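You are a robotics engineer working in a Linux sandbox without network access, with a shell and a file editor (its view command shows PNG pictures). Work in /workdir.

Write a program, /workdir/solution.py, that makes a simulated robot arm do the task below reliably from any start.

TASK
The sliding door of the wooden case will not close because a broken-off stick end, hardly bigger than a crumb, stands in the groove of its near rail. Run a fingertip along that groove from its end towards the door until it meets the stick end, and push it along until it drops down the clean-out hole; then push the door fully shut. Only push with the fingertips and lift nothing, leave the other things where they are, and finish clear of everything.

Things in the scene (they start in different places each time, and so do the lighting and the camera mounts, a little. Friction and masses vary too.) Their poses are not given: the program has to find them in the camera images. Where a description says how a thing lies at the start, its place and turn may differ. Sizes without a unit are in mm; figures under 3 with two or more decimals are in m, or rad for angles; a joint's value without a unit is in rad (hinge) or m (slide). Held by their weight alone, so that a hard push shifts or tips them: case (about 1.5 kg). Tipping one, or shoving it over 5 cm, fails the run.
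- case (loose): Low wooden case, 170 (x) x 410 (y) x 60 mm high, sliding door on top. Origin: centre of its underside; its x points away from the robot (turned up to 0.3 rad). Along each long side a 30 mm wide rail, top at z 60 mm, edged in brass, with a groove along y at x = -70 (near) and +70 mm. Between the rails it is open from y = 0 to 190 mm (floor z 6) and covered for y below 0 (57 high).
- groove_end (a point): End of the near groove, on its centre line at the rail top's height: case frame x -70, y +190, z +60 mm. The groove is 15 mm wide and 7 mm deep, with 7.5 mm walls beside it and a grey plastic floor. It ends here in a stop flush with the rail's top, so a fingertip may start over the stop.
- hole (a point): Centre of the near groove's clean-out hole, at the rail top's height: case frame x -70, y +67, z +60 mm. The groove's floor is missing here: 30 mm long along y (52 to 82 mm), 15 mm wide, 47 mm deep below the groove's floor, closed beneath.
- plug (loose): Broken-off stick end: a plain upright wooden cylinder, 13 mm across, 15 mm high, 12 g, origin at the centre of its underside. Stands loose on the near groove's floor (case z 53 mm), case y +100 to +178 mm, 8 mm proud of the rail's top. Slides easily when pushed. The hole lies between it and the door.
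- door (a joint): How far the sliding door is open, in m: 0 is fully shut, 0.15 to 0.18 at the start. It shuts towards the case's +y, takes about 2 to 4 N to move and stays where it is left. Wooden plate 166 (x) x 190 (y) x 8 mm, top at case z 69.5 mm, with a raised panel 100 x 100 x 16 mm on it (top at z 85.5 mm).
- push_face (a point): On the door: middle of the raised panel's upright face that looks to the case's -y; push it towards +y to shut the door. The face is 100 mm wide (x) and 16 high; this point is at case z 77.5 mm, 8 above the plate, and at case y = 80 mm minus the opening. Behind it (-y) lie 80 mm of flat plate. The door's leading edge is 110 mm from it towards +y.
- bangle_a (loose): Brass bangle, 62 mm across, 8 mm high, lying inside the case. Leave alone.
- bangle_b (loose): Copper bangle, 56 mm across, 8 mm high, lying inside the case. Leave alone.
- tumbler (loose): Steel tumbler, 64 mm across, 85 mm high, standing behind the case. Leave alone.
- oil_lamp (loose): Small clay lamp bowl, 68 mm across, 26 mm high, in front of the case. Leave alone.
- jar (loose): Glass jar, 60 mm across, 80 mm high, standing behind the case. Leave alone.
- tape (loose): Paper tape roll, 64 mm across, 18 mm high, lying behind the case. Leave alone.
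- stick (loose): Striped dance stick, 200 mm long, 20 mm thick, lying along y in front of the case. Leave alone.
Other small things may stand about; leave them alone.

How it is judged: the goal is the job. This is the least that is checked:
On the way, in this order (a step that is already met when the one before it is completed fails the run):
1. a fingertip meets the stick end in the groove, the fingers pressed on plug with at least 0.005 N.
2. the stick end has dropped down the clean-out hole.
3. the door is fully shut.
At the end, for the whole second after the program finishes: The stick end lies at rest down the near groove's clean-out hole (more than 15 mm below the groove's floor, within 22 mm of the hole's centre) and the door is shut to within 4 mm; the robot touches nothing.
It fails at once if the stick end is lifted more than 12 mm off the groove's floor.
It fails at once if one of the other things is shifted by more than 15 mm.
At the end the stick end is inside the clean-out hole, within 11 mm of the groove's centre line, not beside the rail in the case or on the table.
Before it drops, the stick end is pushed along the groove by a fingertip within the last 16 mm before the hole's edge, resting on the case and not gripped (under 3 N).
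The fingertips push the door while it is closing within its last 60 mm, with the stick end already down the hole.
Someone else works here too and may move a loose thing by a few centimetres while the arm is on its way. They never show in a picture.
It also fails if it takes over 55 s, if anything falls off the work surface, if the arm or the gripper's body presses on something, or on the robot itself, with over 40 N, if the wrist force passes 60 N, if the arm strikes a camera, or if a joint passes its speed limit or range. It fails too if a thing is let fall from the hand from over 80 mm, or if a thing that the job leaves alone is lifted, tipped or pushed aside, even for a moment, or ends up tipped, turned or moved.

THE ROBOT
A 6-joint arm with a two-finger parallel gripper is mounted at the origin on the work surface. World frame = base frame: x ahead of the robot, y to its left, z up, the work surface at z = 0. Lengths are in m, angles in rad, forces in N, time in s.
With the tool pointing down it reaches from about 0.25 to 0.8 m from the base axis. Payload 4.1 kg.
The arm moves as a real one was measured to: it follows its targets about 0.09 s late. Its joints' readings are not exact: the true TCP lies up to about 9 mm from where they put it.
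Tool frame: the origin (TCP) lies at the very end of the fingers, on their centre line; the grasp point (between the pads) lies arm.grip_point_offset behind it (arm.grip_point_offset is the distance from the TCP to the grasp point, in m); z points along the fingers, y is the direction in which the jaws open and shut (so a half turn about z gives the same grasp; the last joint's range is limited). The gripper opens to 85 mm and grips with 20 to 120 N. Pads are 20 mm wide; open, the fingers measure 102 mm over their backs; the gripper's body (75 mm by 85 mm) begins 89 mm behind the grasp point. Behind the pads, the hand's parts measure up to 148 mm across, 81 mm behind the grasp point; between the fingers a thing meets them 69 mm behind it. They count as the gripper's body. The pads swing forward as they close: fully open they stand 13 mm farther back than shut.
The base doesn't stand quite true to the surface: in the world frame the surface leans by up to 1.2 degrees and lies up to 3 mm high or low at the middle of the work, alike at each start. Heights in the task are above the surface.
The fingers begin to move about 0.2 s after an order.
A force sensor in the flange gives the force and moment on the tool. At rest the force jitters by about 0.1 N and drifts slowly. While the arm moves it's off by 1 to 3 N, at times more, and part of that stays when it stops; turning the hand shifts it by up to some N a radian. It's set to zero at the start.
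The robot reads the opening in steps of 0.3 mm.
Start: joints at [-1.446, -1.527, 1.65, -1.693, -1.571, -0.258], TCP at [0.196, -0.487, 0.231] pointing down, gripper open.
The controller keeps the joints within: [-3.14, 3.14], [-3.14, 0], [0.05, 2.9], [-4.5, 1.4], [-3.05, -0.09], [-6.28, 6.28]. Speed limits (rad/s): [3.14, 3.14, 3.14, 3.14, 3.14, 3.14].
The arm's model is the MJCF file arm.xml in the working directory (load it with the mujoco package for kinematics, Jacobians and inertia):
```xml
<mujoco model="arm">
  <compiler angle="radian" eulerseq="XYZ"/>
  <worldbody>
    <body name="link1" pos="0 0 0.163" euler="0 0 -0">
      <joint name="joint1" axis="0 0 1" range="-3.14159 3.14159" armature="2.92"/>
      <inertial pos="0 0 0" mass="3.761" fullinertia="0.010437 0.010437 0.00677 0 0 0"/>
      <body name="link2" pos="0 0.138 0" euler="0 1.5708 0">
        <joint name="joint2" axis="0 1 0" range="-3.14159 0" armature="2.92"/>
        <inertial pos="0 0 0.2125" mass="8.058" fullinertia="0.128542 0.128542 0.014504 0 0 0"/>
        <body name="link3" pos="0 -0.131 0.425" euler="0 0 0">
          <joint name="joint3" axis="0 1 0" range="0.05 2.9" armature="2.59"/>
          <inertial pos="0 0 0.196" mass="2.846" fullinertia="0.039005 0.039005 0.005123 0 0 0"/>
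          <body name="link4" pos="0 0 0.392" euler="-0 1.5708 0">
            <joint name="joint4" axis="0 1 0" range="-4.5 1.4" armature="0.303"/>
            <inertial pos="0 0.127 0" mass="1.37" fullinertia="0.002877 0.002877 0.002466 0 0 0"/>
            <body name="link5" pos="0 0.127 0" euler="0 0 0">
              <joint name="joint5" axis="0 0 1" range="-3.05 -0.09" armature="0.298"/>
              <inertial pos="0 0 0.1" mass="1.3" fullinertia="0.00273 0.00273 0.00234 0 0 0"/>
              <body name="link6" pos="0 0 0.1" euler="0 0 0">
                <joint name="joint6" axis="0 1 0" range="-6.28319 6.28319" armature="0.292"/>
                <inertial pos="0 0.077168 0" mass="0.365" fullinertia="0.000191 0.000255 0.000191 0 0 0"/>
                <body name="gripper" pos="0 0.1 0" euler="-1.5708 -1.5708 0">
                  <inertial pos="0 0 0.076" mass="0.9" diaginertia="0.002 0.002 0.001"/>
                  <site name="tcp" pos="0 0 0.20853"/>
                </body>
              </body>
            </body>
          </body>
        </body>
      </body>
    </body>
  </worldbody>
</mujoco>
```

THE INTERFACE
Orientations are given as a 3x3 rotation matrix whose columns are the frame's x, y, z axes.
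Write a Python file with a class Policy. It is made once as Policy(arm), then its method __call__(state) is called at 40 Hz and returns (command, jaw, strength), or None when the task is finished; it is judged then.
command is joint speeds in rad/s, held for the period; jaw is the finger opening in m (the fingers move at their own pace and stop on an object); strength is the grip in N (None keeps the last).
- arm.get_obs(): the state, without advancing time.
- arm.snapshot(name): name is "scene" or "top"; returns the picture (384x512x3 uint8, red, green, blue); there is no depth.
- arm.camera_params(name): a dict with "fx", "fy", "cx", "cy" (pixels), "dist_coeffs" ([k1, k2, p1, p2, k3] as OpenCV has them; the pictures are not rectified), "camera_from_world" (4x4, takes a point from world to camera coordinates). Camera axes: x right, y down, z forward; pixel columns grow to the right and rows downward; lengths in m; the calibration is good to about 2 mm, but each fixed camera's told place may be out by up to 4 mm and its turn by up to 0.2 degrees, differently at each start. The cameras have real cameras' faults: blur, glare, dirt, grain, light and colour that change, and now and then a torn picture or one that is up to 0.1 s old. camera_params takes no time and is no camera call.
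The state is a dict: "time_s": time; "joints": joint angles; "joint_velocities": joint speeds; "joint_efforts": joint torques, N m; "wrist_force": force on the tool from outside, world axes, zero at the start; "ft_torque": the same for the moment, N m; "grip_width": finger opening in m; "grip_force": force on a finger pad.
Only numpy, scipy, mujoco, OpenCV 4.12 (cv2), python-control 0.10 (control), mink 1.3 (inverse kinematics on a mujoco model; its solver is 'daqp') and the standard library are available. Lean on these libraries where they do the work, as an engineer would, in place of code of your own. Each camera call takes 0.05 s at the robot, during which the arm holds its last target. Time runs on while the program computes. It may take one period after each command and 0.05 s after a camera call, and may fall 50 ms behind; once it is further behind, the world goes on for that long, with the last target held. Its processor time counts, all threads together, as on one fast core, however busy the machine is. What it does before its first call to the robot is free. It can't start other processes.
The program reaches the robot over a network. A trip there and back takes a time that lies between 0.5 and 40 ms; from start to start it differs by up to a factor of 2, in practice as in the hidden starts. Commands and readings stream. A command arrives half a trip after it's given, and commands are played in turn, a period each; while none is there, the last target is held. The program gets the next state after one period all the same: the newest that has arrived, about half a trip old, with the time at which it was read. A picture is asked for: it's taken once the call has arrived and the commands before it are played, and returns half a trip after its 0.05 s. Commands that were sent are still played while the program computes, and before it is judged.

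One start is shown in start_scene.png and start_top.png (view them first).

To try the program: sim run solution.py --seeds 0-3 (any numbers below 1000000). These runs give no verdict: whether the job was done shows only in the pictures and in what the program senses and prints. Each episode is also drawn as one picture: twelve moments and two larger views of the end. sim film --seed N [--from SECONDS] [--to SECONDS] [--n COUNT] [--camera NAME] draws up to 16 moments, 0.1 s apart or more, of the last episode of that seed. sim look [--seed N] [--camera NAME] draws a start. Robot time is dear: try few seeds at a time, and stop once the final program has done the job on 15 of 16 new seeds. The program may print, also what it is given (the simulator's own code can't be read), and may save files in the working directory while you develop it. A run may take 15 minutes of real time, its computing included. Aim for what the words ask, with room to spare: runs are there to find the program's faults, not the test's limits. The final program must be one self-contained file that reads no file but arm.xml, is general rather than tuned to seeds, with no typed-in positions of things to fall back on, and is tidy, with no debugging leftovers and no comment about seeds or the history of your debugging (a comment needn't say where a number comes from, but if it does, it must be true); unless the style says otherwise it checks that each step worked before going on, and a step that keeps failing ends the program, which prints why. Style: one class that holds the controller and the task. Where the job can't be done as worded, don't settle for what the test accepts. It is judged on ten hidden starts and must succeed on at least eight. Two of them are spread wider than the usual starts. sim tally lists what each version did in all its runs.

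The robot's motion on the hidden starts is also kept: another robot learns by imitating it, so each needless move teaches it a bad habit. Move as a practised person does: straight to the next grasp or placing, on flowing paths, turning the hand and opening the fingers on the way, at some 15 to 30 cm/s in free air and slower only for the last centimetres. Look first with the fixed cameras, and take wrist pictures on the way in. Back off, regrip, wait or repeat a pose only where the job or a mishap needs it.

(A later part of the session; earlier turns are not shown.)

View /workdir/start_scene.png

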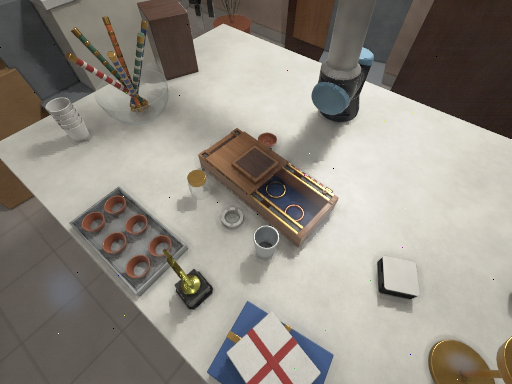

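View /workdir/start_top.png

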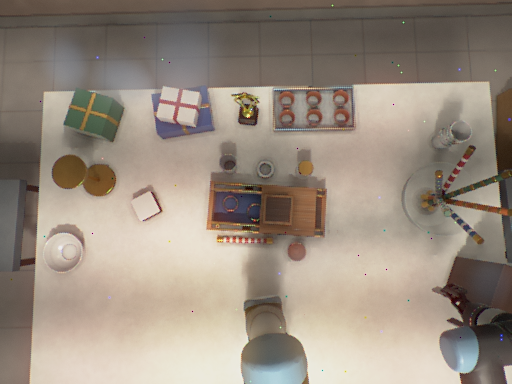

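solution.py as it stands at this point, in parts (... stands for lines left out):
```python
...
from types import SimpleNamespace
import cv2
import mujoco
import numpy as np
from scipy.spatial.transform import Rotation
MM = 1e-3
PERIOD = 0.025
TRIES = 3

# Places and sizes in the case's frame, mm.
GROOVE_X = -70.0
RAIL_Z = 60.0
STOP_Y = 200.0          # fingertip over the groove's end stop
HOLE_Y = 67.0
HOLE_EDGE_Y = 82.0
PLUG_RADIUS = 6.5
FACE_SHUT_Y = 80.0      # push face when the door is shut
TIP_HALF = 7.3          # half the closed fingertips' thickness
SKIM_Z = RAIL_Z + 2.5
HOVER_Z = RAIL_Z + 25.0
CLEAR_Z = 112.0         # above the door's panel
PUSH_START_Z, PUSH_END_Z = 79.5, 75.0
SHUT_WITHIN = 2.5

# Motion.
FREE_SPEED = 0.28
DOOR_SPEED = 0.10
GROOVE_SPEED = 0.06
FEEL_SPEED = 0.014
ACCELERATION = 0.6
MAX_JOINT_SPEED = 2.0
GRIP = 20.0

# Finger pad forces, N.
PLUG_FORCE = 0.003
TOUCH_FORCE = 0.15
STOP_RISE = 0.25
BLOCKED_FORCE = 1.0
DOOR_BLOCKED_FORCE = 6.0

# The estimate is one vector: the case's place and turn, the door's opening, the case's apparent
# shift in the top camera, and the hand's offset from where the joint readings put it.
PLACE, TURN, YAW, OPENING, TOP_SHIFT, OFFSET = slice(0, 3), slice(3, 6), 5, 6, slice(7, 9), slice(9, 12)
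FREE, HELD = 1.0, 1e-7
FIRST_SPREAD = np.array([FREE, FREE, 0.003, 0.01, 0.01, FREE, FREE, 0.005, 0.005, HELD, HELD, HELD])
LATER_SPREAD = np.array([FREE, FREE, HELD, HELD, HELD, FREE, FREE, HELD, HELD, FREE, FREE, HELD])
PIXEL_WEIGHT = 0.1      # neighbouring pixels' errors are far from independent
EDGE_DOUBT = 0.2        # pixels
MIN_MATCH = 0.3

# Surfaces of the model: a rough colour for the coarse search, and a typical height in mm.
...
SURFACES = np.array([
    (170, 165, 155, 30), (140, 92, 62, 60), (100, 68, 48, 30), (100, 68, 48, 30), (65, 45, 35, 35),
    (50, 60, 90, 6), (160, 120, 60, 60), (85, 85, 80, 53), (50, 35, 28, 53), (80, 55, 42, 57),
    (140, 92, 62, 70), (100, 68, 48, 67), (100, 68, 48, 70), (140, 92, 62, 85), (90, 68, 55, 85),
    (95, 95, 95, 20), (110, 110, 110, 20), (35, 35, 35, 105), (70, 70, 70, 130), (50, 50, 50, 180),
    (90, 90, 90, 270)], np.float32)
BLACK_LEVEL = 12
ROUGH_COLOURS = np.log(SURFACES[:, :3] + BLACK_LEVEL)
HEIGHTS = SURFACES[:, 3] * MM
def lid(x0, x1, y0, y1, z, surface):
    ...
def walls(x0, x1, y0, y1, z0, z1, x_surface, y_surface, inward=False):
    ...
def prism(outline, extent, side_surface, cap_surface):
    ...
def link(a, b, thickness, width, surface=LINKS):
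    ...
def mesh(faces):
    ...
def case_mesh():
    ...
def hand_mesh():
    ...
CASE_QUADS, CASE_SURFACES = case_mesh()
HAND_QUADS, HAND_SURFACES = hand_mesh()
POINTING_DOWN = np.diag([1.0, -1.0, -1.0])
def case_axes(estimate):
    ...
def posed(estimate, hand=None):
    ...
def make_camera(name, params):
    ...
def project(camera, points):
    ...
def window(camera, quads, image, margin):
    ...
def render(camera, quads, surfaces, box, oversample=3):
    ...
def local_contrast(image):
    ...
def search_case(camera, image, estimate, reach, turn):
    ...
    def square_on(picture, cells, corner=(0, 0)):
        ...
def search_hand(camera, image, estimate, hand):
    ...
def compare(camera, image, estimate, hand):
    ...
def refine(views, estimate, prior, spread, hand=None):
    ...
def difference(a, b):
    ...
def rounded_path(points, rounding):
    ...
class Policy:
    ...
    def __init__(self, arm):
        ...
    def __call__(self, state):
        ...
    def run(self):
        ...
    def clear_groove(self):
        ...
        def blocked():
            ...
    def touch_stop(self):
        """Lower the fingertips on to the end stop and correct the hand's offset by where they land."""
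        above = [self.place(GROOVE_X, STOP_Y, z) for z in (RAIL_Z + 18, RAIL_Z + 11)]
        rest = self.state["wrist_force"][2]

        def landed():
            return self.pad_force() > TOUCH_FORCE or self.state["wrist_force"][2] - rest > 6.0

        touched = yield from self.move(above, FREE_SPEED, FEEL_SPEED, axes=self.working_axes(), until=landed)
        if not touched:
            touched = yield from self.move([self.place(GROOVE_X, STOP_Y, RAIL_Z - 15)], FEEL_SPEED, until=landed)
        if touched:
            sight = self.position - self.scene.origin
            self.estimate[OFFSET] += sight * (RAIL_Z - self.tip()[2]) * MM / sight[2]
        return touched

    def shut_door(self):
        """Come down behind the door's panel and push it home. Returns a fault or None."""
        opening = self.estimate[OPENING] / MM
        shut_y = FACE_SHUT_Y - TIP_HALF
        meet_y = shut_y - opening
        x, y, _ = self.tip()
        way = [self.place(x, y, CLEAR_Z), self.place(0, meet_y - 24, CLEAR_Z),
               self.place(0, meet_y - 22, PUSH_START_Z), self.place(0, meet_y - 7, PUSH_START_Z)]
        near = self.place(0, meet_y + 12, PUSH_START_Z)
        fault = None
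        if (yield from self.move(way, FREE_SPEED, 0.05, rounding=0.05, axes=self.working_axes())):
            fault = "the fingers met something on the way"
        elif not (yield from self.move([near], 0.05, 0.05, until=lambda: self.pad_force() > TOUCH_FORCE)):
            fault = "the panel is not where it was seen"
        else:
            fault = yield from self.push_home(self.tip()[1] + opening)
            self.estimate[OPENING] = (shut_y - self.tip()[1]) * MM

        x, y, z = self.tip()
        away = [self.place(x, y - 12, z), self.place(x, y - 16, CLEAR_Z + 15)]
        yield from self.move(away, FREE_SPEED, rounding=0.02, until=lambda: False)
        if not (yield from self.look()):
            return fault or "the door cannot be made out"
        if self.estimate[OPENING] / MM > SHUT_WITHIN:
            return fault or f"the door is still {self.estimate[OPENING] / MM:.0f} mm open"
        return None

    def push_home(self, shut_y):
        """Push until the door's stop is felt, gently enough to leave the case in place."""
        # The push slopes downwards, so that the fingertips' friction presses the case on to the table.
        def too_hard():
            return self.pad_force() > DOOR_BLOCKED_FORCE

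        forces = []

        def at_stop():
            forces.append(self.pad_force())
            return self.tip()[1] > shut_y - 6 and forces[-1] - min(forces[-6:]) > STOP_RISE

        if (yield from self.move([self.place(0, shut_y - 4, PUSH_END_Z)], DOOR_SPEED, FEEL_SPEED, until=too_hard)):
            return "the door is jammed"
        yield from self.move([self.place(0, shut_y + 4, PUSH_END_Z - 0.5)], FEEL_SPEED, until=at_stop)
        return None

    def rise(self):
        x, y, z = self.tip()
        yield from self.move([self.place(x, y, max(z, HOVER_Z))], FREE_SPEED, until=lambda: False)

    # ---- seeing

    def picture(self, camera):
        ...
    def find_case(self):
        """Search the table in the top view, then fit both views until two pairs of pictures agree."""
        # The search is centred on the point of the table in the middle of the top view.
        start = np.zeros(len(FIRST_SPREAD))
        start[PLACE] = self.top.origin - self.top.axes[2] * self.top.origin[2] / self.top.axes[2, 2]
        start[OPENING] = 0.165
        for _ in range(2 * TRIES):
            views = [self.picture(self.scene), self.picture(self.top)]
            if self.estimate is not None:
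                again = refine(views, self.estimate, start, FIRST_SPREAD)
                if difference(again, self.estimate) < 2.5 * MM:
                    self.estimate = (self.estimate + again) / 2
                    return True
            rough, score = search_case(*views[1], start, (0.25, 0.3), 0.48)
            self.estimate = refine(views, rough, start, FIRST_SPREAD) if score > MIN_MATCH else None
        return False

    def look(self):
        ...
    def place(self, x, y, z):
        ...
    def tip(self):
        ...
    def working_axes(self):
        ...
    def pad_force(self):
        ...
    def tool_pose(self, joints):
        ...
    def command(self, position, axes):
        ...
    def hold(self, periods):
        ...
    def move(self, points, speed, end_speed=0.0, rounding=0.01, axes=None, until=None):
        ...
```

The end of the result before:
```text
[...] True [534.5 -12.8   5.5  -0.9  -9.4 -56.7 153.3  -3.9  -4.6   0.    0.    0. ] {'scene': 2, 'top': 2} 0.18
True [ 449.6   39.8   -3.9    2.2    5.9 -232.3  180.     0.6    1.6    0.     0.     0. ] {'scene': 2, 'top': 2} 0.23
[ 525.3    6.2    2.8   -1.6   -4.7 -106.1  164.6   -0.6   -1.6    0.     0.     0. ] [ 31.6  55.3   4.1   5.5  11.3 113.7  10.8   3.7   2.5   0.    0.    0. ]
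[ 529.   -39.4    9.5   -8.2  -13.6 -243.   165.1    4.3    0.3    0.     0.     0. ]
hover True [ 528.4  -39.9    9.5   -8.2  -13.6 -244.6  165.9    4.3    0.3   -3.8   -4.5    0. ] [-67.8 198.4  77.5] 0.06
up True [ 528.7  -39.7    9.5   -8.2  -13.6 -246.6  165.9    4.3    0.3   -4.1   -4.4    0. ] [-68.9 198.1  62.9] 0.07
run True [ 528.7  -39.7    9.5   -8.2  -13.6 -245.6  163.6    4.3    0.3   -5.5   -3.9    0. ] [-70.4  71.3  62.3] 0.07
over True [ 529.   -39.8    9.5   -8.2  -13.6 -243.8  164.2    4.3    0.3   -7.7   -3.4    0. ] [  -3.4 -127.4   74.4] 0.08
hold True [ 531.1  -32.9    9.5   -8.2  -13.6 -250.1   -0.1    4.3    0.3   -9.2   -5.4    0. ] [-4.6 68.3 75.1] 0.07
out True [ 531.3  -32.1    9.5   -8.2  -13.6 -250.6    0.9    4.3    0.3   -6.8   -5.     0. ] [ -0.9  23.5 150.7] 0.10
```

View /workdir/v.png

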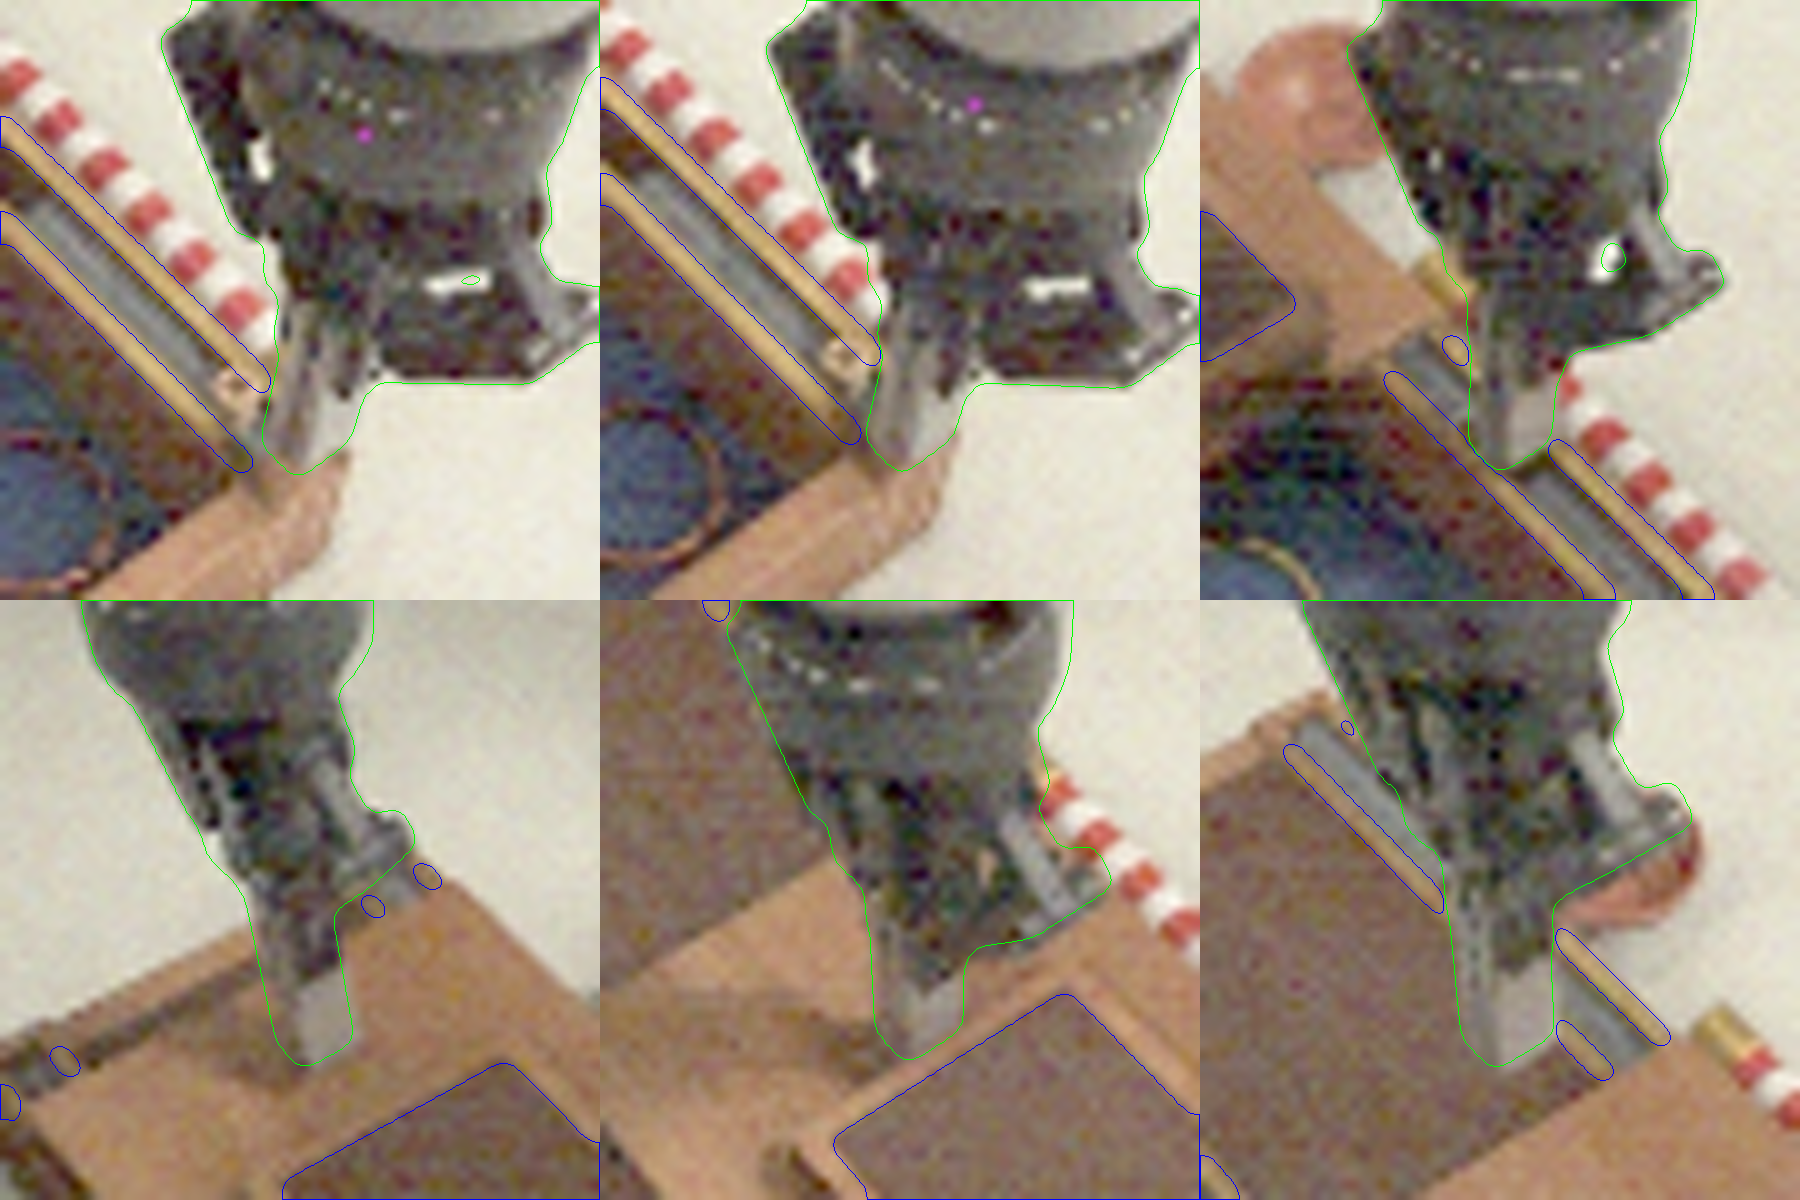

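```bash
cd /workdir; sed -i 's/0.003, 0.01, 0.01, FREE/0.003, 0.003, 0.002, FREE/' solution.py; OMP_NUM_THREADS=1 python t6.py | sed -n 13p
cat > shim.txt <<'E'


_Base = Policy
class Policy(_Base):
    def __init__(s, arm):
        super().__init__(arm); s.log=[]; s.pics=[]; s.tag=''; s.looks=[]
        s.cp={c:arm.camera_params(c) for c in('scene','top')}
        np.set_printoptions(precision=1,suppress=True,linewidth=170)
    def picture(s,camera):
        raw=s.arm.snapshot(camera.name); s.pics.append((len(s.looks),camera.name,raw))
        return camera, cv2.GaussianBlur(np.log(raw.astype(np.float32) + BLACK_LEVEL), (5, 5), 0.6)
    def find_case(s):
        r=super().find_case(); s.looks.append((None,None,s.estimate.copy())); print('found',r,s.estimate*1000,len(s.pics)); return r
    def look(s):
        n=len(s.pics); e=s.estimate.copy(); s.tag='look'; r=yield from super().look(); s.looks.append((e,(s.position,s.axes),s.estimate.copy()))
        print('look t=%.1f'%s.state['time_s'],r,'d(x,y,yaw)',(s.estimate-e)[[0,1,5]]*1000,'open %.1f'%(s.estimate[6]*1000),'off',s.estimate[9:]*1000,len(s.pics)-n); s.tag='after'; return r
    def touch_stop(s):
        s.tag='touch'; r=yield from super().touch_stop(); print('touch',r,s.estimate[9:]*1000,s.tip()); s.tag='groove'; return r
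    def shut_door(s):
        g=[(l[3][1]-13.8,l[1]['grip_force'],l[3][0]) for l in s.log if l[0]=='groove' and l[3][2]>61 and l[1]['grip_force']>.003]
        if g: print('plug y %.1f -> %.1f, force median %.3f max %.3f, n %d'%(g[0][0],g[-1][0],np.median([x[1] for x in g]),max(x[1] for x in g),len(g)))
        s.tag='over'; return (yield from super().shut_door())
    def push_home(s,y):
        s.tag='push'; n=len(s.log); r=yield from super().push_home(y); f=[l[1]['grip_force'] for l in s.log[n:]]
        print('push: expected stop %.1f, ended %.1f'%(y,s.tip()[1]),'force mid %.2f slow %.2f last %.2f'%(f[len(f)//3],f[-4],s.pad_force())); s.tag='away'; return r
    def __call__(s,st):
        r=super().__call__(st); s.log.append((s.tag,st,s.position,s.tip() if s.estimate is not None else None))
        if r is None:
            import pickle
            name='data/ep_%d.pkl'%int(abs(s.cp['scene']['camera_from_world'][0,3])*1e7); print(name)
            pickle.dump(dict(log=s.log,pics=s.pics,looks=s.looks,cp=s.cp),open(name,'wb'))
        return r
E
cat solution.py shim.txt > dev.py; sim run dev.py --seeds 0-3
```

```text
[ 525.     6.1    2.5   -1.4   -1.  -106.5  164.6   -0.5   -1.5    0.     0.     0. ] [ 31.   55.5   3.4   2.7   2.7 114.   10.6   3.6   2.4   0.    0.    0. ]
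seed 0: ran (13.61 s, 0.2 s of it while the program computed)
  peaks (forces smoothed over 0.04 s; joint_speed as a share of its limit): {'wrist_N': 12.34, 'joint_speed': 0.24}
  printed:
    found True [ 528.2  -39.5    9.3   -4.3   -2.6 -244.5  165.1    4.     0.8    0.     0.     0. ] 4
    look t=3.7 True d(x,y,yaw) [-0.3 -0.1 -0.1] open 165.5 off [-4.1 -4.4  0. ] 2
    touch True [-3.5 -4.2  1.1] [-69.4 200.4  60. ]
    plug y 170.6 -> 80.6, force median 0.016 max 0.034, n 60
    push: expected stop 69.2, ended 71.3 force mid 1.21 slow 1.04 last 2.51
    look t=12.2 True d(x,y,yaw) [ 0.  -0.6 -5.4] open -1.9 off [-6.9 -4.2  1.1] 2
    data/ep_2940043.pkl
seed 1: ran (13.12 s, 0.13 s of it while the program computed)
  peaks (forces smoothed over 0.04 s; joint_speed as a share of its limit): {'wrist_N': 14.51, 'joint_speed': 0.26}
  printed:
    found True [504.6   9.2   0.6  -4.1  -3.4 -32.8 174.8  -4.5   4.2   0.    0.    0. ] 4
    look t=3.7 True d(x,y,yaw) [ 0.1 -0.  -1.6] open 175.1 off [ 5.1 -2.   0. ] 2
    touch True [ 0.1 -2.7 -7. ] [-75.  199.1  60. ]
    plug y 98.6 -> 80.6, force median 0.024 max 0.041, n 13
    push: expected stop 70.3, ended 71.5 force mid 1.21 slow 1.05 last 2.69
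    look t=11.7 True d(x,y,yaw) [ 0.2  0.5 -8.9] open -0.2 off [-1.7 -2.4 -7. ] 2
    data/ep_2537018.pkl
seed 2: ran (12.94 s, 0.21 s of it while the program computed)
  peaks (forces smoothed over 0.04 s; joint_speed as a share of its limit): {'wrist_N': 10.69, 'joint_speed': 0.24}
  printed:
    found True [ 525.   -25.7    0.1   -3.8   -0.3 -204.2  156.9    5.9   -3.5    0.     0.     0. ] 4
    look t=3.7 True d(x,y,yaw) [-0.3 -0.3 -0.2] open 156.9 off [ 1.7 -0.   0. ] 2
    touch True [-3.3 -1.6 -7.9] [-74.6 197.5  60. ]
    plug y 157.1 -> 80.6, force median 0.020 max 0.126, n 52
    push: expected stop 69.1, ended 72.1 force mid 1.22 slow 1.04 last 1.63
    look t=11.5 True d(x,y,yaw) [ 0.5 -0.3 -1.1] open -1.2 off [-5.  -1.9 -7.9] 2
    data/ep_3161632.pkl
seed 3: ran (12.97 s, 0.19 s of it while the program computed)
  peaks (forces smoothed over 0.04 s; joint_speed as a share of its limit): {'wrist_N': 11.52, 'joint_speed': 0.23}
  printed:
    found True [567.9 -90.2   2.4  -2.1   0.   41.3 171.5  -0.7  -3.6   0.    0.    0. ] 4
    look t=3.5 True d(x,y,yaw) [0.  0.6 2. ] open 171.8 off [ 1.  -0.8 -0. ] 2
    touch True [-2.5 -2.4 -5.5] [-73.5 198.5  60. ]
    plug y 133.0 -> 80.5, force median 0.026 max 0.149, n 34
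    push: expected stop 70.4, ended 71.8 force mid 1.21 slow 1.04 last 2.30
    look t=11.6 True d(x,y,yaw) [-0.1 -0.5 -5.9] open -1.6 off [-3.1 -3.1 -5.5] 2
    data/ep_3016582.pkl
seed 0 drawn, picture: /workdir/pics/film_19_0.png
seed 1 drawn, picture: /workdir/pics/film_19_1.png
seed 2 drawn, picture: /workdir/pics/film_19_2.png
seed 3 drawn, picture: /workdir/pics/film_19_3.png
4 run
```

View /workdir/pics/film_19_1.png

```bash
cd /workdir; cat > plot.py <<'E'
import pickle,sys,numpy as np,matplotlib;matplotlib.use('Agg');import matplotlib.pyplot as plt
from solution import *
f,ax=plt.subplots(4,len(sys.argv)-1,figsize=(20,13),squeeze=False)
m=mujoco.MjModel.from_xml_path('arm.xml');D=mujoco.MjData(m)
def fk(q): D.qpos[:]=q;mujoco.mj_kinematics(m,D);return D.site_xpos[0].copy()
for k,n in enumerate(sys.argv[1:]):
    L=pickle.load(open(n,'rb'))['log'][1:];t=np.array([l[1]['time_s'] for l in L]);P=np.array([fk(l[1]['joints']) for l in L]);T=np.array([l[3] for l in L])
    ax[0,k].plot(t[1:],np.linalg.norm(np.diff(P,axis=0),axis=1)/np.maximum(np.diff(t),1e-3));ax[0,k].grid()
    ax[1,k].plot(T[:,1],T[:,2],'.-');ax[1,k].set_xlim(-160,220);ax[1,k].set_ylim(55,170);ax[1,k].grid()
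    ax[2,k].plot(t,[l[1]['grip_force'] for l in L],'.-');ax[2,k].set_ylim(0,3);ax[2,k].grid()
    ax[3,k].plot(t,[l[1]['wrist_force'] for l in L]);ax[3,k].grid()
plt.tight_layout();plt.savefig('v.png',dpi=90)
E
python plot.py data/ep_2940043.pkl data/ep_3161632.pkl
```

View /workdir/v.png

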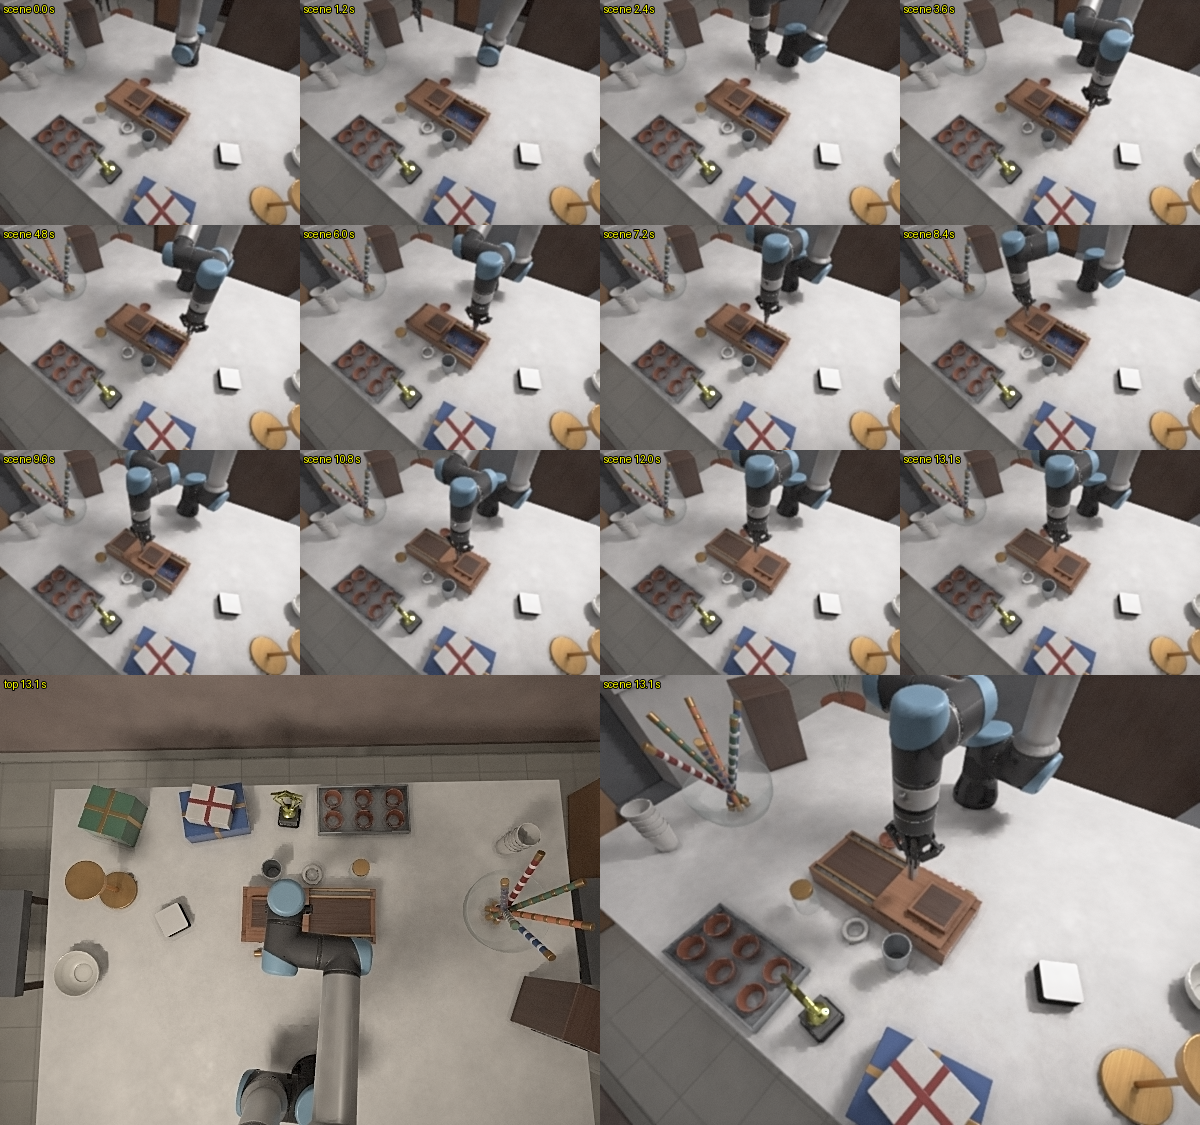

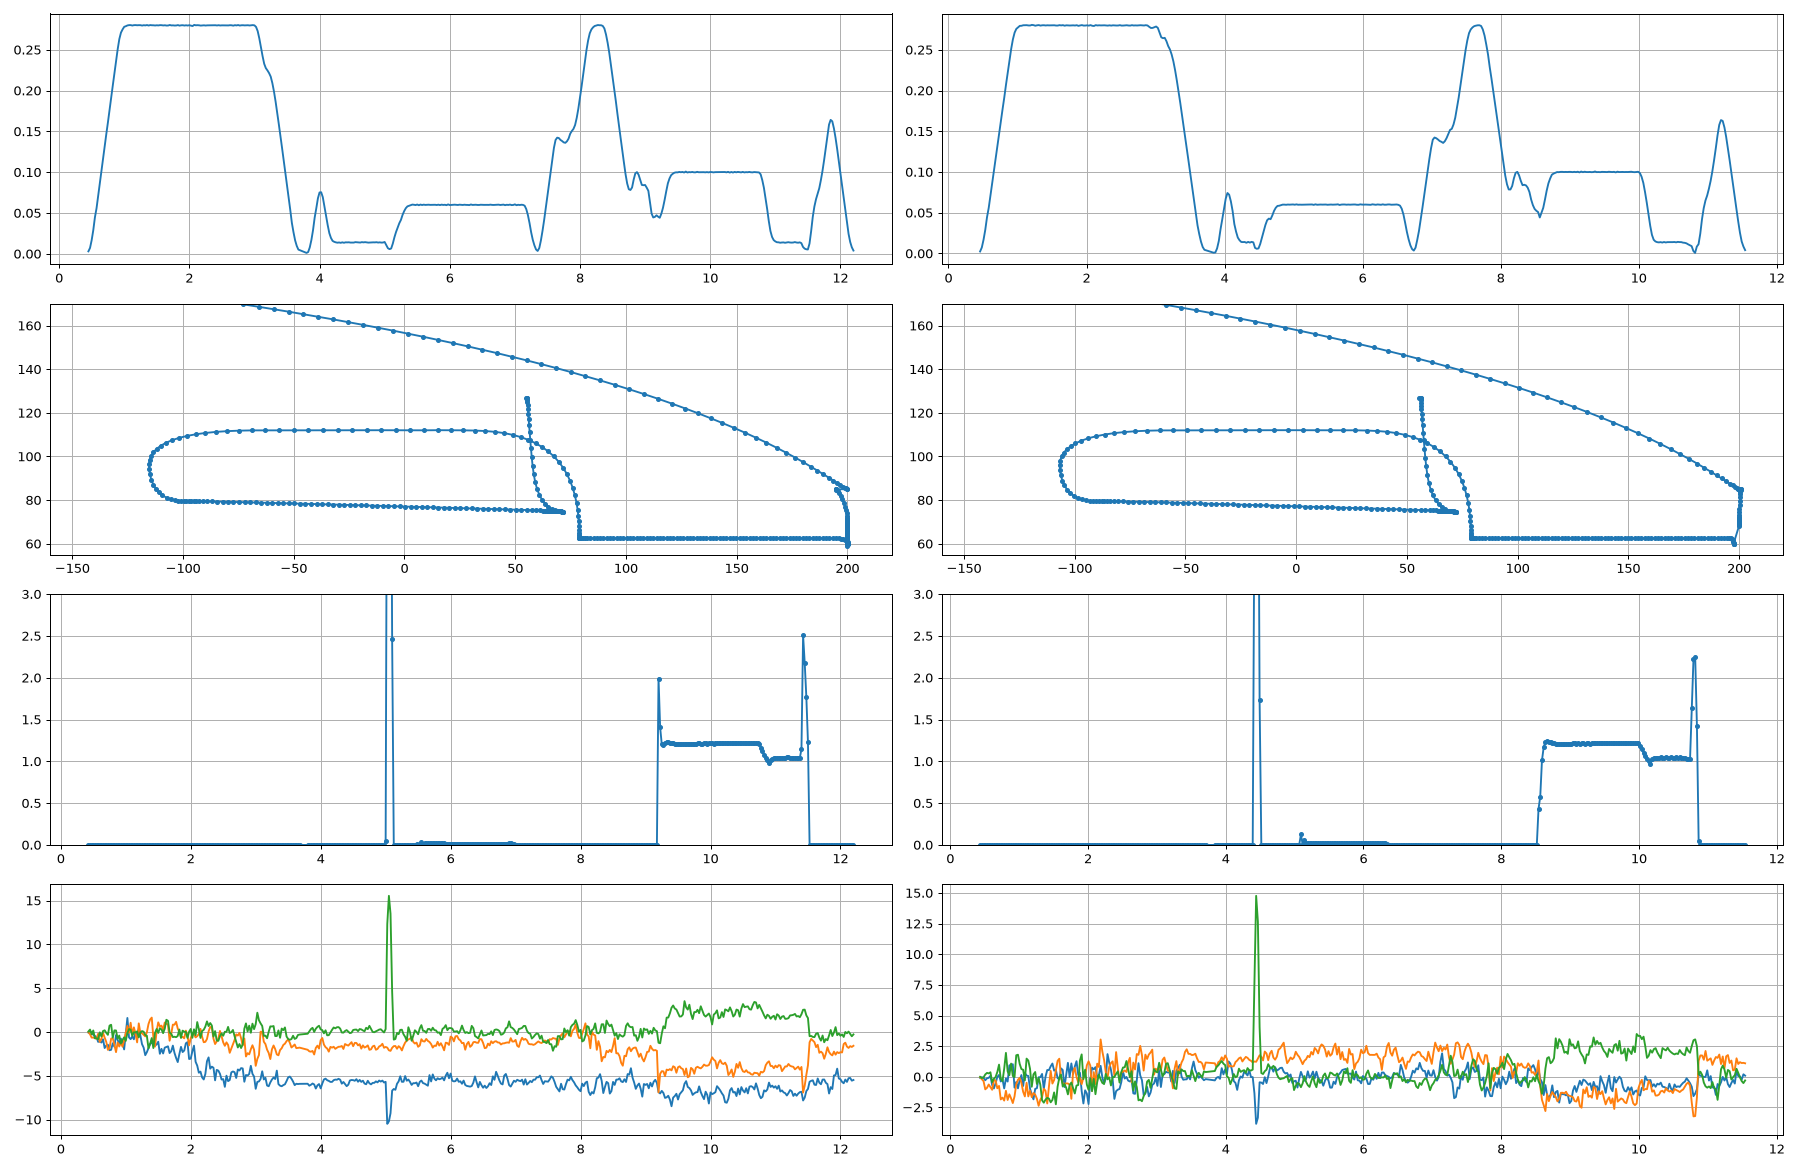

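```bash
cd /workdir; python - <<'E'
s=open('solution.py').read()
def rep(a,b):
    global s
    assert s.count(a)==1,a
    s=s.replace(a,b)
rep("STOP_Y = 200.0 ","STOP_Y = 202.0 ")
rep("HOVER_Z = RAIL_Z + 25.0","HOVER_Z = RAIL_Z + 30.0")
rep("(RAIL_Z + 18, RAIL_Z + 11)","(RAIL_Z + 24, RAIL_Z + 15)")
rep("SHUT_WITHIN = 2.5","SHUT_WITHIN = 2.0")
rep("""                    self.estimate = (self.estimate + again) / 2
""","""                    self.estimate = (self.estimate + again) / 2
                    # Until the touch, the table's nominal height is a better guide than the pictures.
                    self.estimate[OFFSET][2] = self.estimate[PLACE][2]
""")
rep("rough, score = search_case(*views[1], start, (0.25, 0.3), 0.48)","rough, score = max((search_case(*view, start, (0.2, 0.3), 0.56) for view in views), key=lambda r: r[1])")
rep("Search the table in the top view, then fit both views until","Search the table for the case, then fit both views until")
a=s.index("    def shut_door");b=s.index("    def rise")
s=s[:a]+'''    def shut_door(self):
        """Push the door home, withdraw, and see that it is shut. Returns a fault or None."""
        fault = yield from self.meet_panel()
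        if fault is None:
            fault = yield from self.push_home()
        x, y, z = self.tip()
        away = [self.place(x, y - 12, z + 2), self.place(x, y - 16, CLEAR_Z + 15)]
        yield from self.move(away, FREE_SPEED, rounding=0.02, until=lambda: False)
        if not (yield from self.look()):
            return fault or "the door cannot be made out"
        if self.estimate[OPENING] / MM > SHUT_WITHIN:
            return fault or f"the door is still {self.estimate[OPENING] / MM:.0f} mm open"
        return None

    def meet_panel(self):
        """Swing over the door's panel and come up against its push face. Returns a fault or None."""
        meet_y = FACE_SHUT_Y - TIP_HALF - self.estimate[OPENING] / MM
        x, y, _ = self.tip()
        way = [self.place(x, y, CLEAR_Z), self.place(0, meet_y - 24, CLEAR_Z),
               self.place(0, meet_y - 22, PUSH_START_Z), self.place(0, meet_y - 8, PUSH_START_Z)]
        if (yield from self.move(way, FREE_SPEED, MEET_SPEED, rounding=0.05, axes=self.working_axes())):
            yield from self.rise()
            return "the fingers met something on the way"
        beyond = self.place(0, meet_y + 14, PUSH_START_Z)
        if not (yield from self.move([beyond], MEET_SPEED, MEET_SPEED, until=lambda: self.pad_force() > TOUCH_FORCE)):
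            return "the panel is not where it was seen"
        return None

    def push_home(self):
        """Push until the door's stop is felt, gently enough to leave the case in place."""
        shut_y = self.tip()[1] + self.estimate[OPENING] / MM
        forces = []

        def at_stop():
            forces.append(self.pad_force())
            return self.tip()[1] > shut_y - 6 and forces[-1] - min(forces[-6:]) > STOP_RISE

        # The push slopes downwards, so that the fingertips' friction presses the case on to the table.
        jammed = yield from self.move([self.place(0, shut_y - 3, PUSH_END_Z)], DOOR_SPEED, FEEL_SPEED,
                                      until=lambda: self.pad_force() > DOOR_BLOCKED_FORCE)
        if not jammed:
            yield from self.move([self.place(0, shut_y + 6, PUSH_END_Z - 0.5)], FEEL_SPEED, until=at_stop)
        self.estimate[OPENING] = max(shut_y - self.tip()[1], 0) * MM
        return "the door is jammed" if jammed else None

'''+s[b:]
rep("self.place(x, y, max(z, HOVER_Z))], FREE_SPEED","self.place(x, y, max(z, CLEAR_Z))], FREE_SPEED")
rep("FEEL_SPEED = 0.014","MEET_SPEED = 0.05\nFEEL_SPEED = 0.014")
open('solution.py','w').write(s)
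s=open('shim.txt').read()
rep("def push_home(s,y):\n        s.tag='push'; n=len(s.log); r=yield from super().push_home(y)","def push_home(s):\n        y=s.tip()[1]+s.estimate[6]*1000; s.tag='push'; n=len(s.log); r=yield from super().push_home()")
open('shim.txt','w').write(s)
E
cat > faults.txt <<'E'

_B2 = Policy
class Policy(_B2):
    nt=0; npush=0
    def find_case(s):
        r=super().find_case(); s.estimate[[0,1,5]]+=(0.03,-0.035,0.08); return r
    def touch_stop(s):
        r=yield from super().touch_stop(); s.nt+=1
        if s.nt==1: s.estimate[11]-=0.008
        return r
    def push_home(s):
        s.npush+=1
        if s.npush==1:
            s.estimate[6]-=0.012
        return (yield from super().push_home())
E
cat solution.py shim.txt > dev.py; cat dev.py faults.txt > devf.py; sim run devf.py --seeds 11; sim run dev.py --seeds 4,7,8,9
```

```text
seed 11: ran (25.06 s, 0.37 s of it while the program computed)
  peaks (forces smoothed over 0.04 s; joint_speed as a share of its limit): {'wrist_N': 13.27, 'joint_speed': 0.26}
  printed:
    found True [ 450.9   40.1   -2.2    1.4    0.7 -232.4  179.6   -0.7    0.9    0.     0.    -2.2] 4
    look t=3.8 True d(x,y,yaw) [-30.   34.9 -80.6] open 179.3 off [-1.3 -4.  -2.2] 2
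    touch True [-5.5 -4.6 -8.3] [-73.9 200.5  60. ]
    Trying to clear the groove: the stick end was not felt all the way to the hole.
    look t=9.5 True d(x,y,yaw) [ 0.1  0.  -0.6] open 179.2 off [-12.9  -6.3 -16.3] 2
    touch True [-7.5 -5.5 -8.3] [-64.9 204.   60. ]
    plug y 171.1 -> 82.6, force median 0.030 max 0.035, n 59
    push: expected stop 59.8, ended 65.1 force mid 1.22 slow 1.03 last 1.03
    look t=19.2 True d(x,y,yaw) [  0.7   0.2 -11.6] open 5.8 off [-6.7 -5.2 -8.3] 2
    Trying to shut the door: the door is still 6 mm open.
    plug y 171.1 -> 82.6, force median 0.030 max 0.035, n 59
    push: expected stop 71.9, ended 69.0 force mid 0.90 slow 0.96 last 0.90
    look t=21.4 True d(x,y,yaw) [-0.   0.1 -0.5] open 2.6 off [-6.9 -5.5 -8.3] 2
    Trying to shut the door: the door is still 3 mm open.
    plug y 171.1 -> 82.6, force median 0.030 max 0.035, n 59
    push: expected stop 71.9, ended 71.6 force mid 0.00 slow 0.00 last 0.81
    look t=23.6 True d(x,y,yaw) [ 0.   0.2 -0.6] open 0.5 off [-6.9 -5.5 -8.3] 2
    data/ep_2923414.pkl
seed 11 drawn, picture: /workdir/pics/film_20_11.png
1 run
seed 4: ran (20.64 s, 2.88 s of it while the program computed)
  peaks (forces smoothed over 0.04 s; joint_speed as a share of its limit): {'wrist_N': 8.31, 'joint_speed': 0.23}
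  printed:
    found True [ 564.9  -33.     3.2    3.    -0.4 -207.5  176.3   -1.7   -2.1    0.     0.     3.2] 4
    look t=3.8 True d(x,y,yaw) [1.1 4.7 1.9] open 182.1 off [ 0.6 -0.8  3.2] 2
    touch True [-3.3 -2.3 -3.9] [-73.5 199.7  60. ]
    plug y 123.0 -> 76.6, force median 0.023 max 0.055, n 32
    push: expected stop 73.0, ended 68.3 force mid 1.21 slow 1.12 last 3.06
    look t=11.9 False d(x,y,yaw) [0. 0. 0.] open 4.7 off [-3.3 -2.3 -3.9] 6
    Trying to shut the door: the door cannot be made out.
    plug y 123.0 -> 76.6, force median 0.023 max 0.055, n 32
    push: expected stop 74.4, ended 72.1 force mid 0.82 slow 0.00 last 0.47
    look t=15.3 True d(x,y,yaw) [ 1.9  7.8 -9.2] open 8.1 off [-7.  -2.5 -3.9] 6
    Trying to shut the door: the door is still 8 mm open.
    plug y 123.0 -> 76.6, force median 0.023 max 0.055, n 32
    push: expected stop 71.9, ended 68.5 force mid 1.24 slow 1.63 last 2.16
    look t=18.4 True d(x,y,yaw) [ 2.   7.7 -1.2] open 10.5 off [-6.7 -2.7 -3.9] 5
    Trying to shut the door: the door is still 10 mm open.
    Stopped: could not shut the door in 3 tries.
    data/ep_2504559.pkl
seed 7: ran (13.62 s, 0.27 s of it while the program computed)
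  peaks (forces smoothed over 0.04 s; joint_speed as a share of its limit): {'wrist_N': 12.78, 'joint_speed': 0.26}
  printed:
    found True [ 498.2   32.3   -0.5   -1.5    4.6 -139.8  173.9    1.6   -2.4    0.     0.    -0.5] 4
    look t=3.9 True d(x,y,yaw) [-0.2  0.3 -0.9] open 174.3 off [-0.7 -2.5 -0.5] 2
    touch True [-5.2 -2.9 -7.3] [-74.4 201.   60. ]
    plug y 166.6 -> 82.6, force median 0.021 max 0.044, n 57
    push: expected stop 71.9, ended 73.2 force mid 1.21 slow 1.04 last 1.53
    look t=12.2 True d(x,y,yaw) [-0.3 -0.6  0.7] open -1.6 off [-7.7 -3.2 -7.3] 2
    data/ep_3080913.pkl
seed 8: ran (13.45 s, 0.32 s of it while the program computed)
  peaks (forces smoothed over 0.04 s; joint_speed as a share of its limit): {'wrist_N': 8.64, 'joint_speed': 0.28}
  printed:
    found True [522.2  68.5  -1.7   1.7   2.1 141.7 153.4  -0.9  -1.1   0.    0.   -1.7] 4
    look t=3.9 True d(x,y,yaw) [0.1 0.4 1.1] open 153.5 off [ 6.7 -3.  -1.7] 2
    touch True [ 1.8 -3.3 -7.6] [-74.8 202.3  60. ]
    plug y 124.5 -> 81.0, force median 0.018 max 0.026, n 30
    push: expected stop 71.8, ended 72.2 force mid 1.21 slow 1.04 last 2.13
    look t=12.0 True d(x,y,yaw) [  0.8   0.8 -10.2] open 1.3 off [-0.1 -3.  -7.6] 2
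    data/ep_2815054.pkl
seed 9: ran (13.25 s, 0.29 s of it while the program computed)
  peaks (forces smoothed over 0.04 s; joint_speed as a share of its limit): {'wrist_N': 9.59, 'joint_speed': 0.23}
  printed:
    found True [ 548.5  -39.9    5.     0.9   -4.3 -185.1  150.7    3.5   -2.2    0.     0.     5. ] 4
    look t=3.8 True d(x,y,yaw) [-0.5 -0.2  3. ] open 150.7 off [2.2 1.  5. ] 2
    touch True [-2.2 -0.7 -2.4] [-74.  199.6  60. ]
    plug y 127.6 -> 82.6, force median 0.018 max 0.049, n 30
    push: expected stop 69.4, ended 72.7 force mid 1.21 slow 1.04 last 2.13
    look t=11.8 True d(x,y,yaw) [-0.  -0.7 -6.8] open -3.2 off [-5.7 -1.2 -2.4] 2
    data/ep_3043880.pkl
seed 4 drawn, picture: /workdir/pics/film_24_4.png
seed 7 drawn, picture: /workdir/pics/film_24_7.png
seed 8 drawn, picture: /workdir/pics/film_24_8.png
seed 9 drawn, picture: /workdir/pics/film_24_9.png
4 run
```

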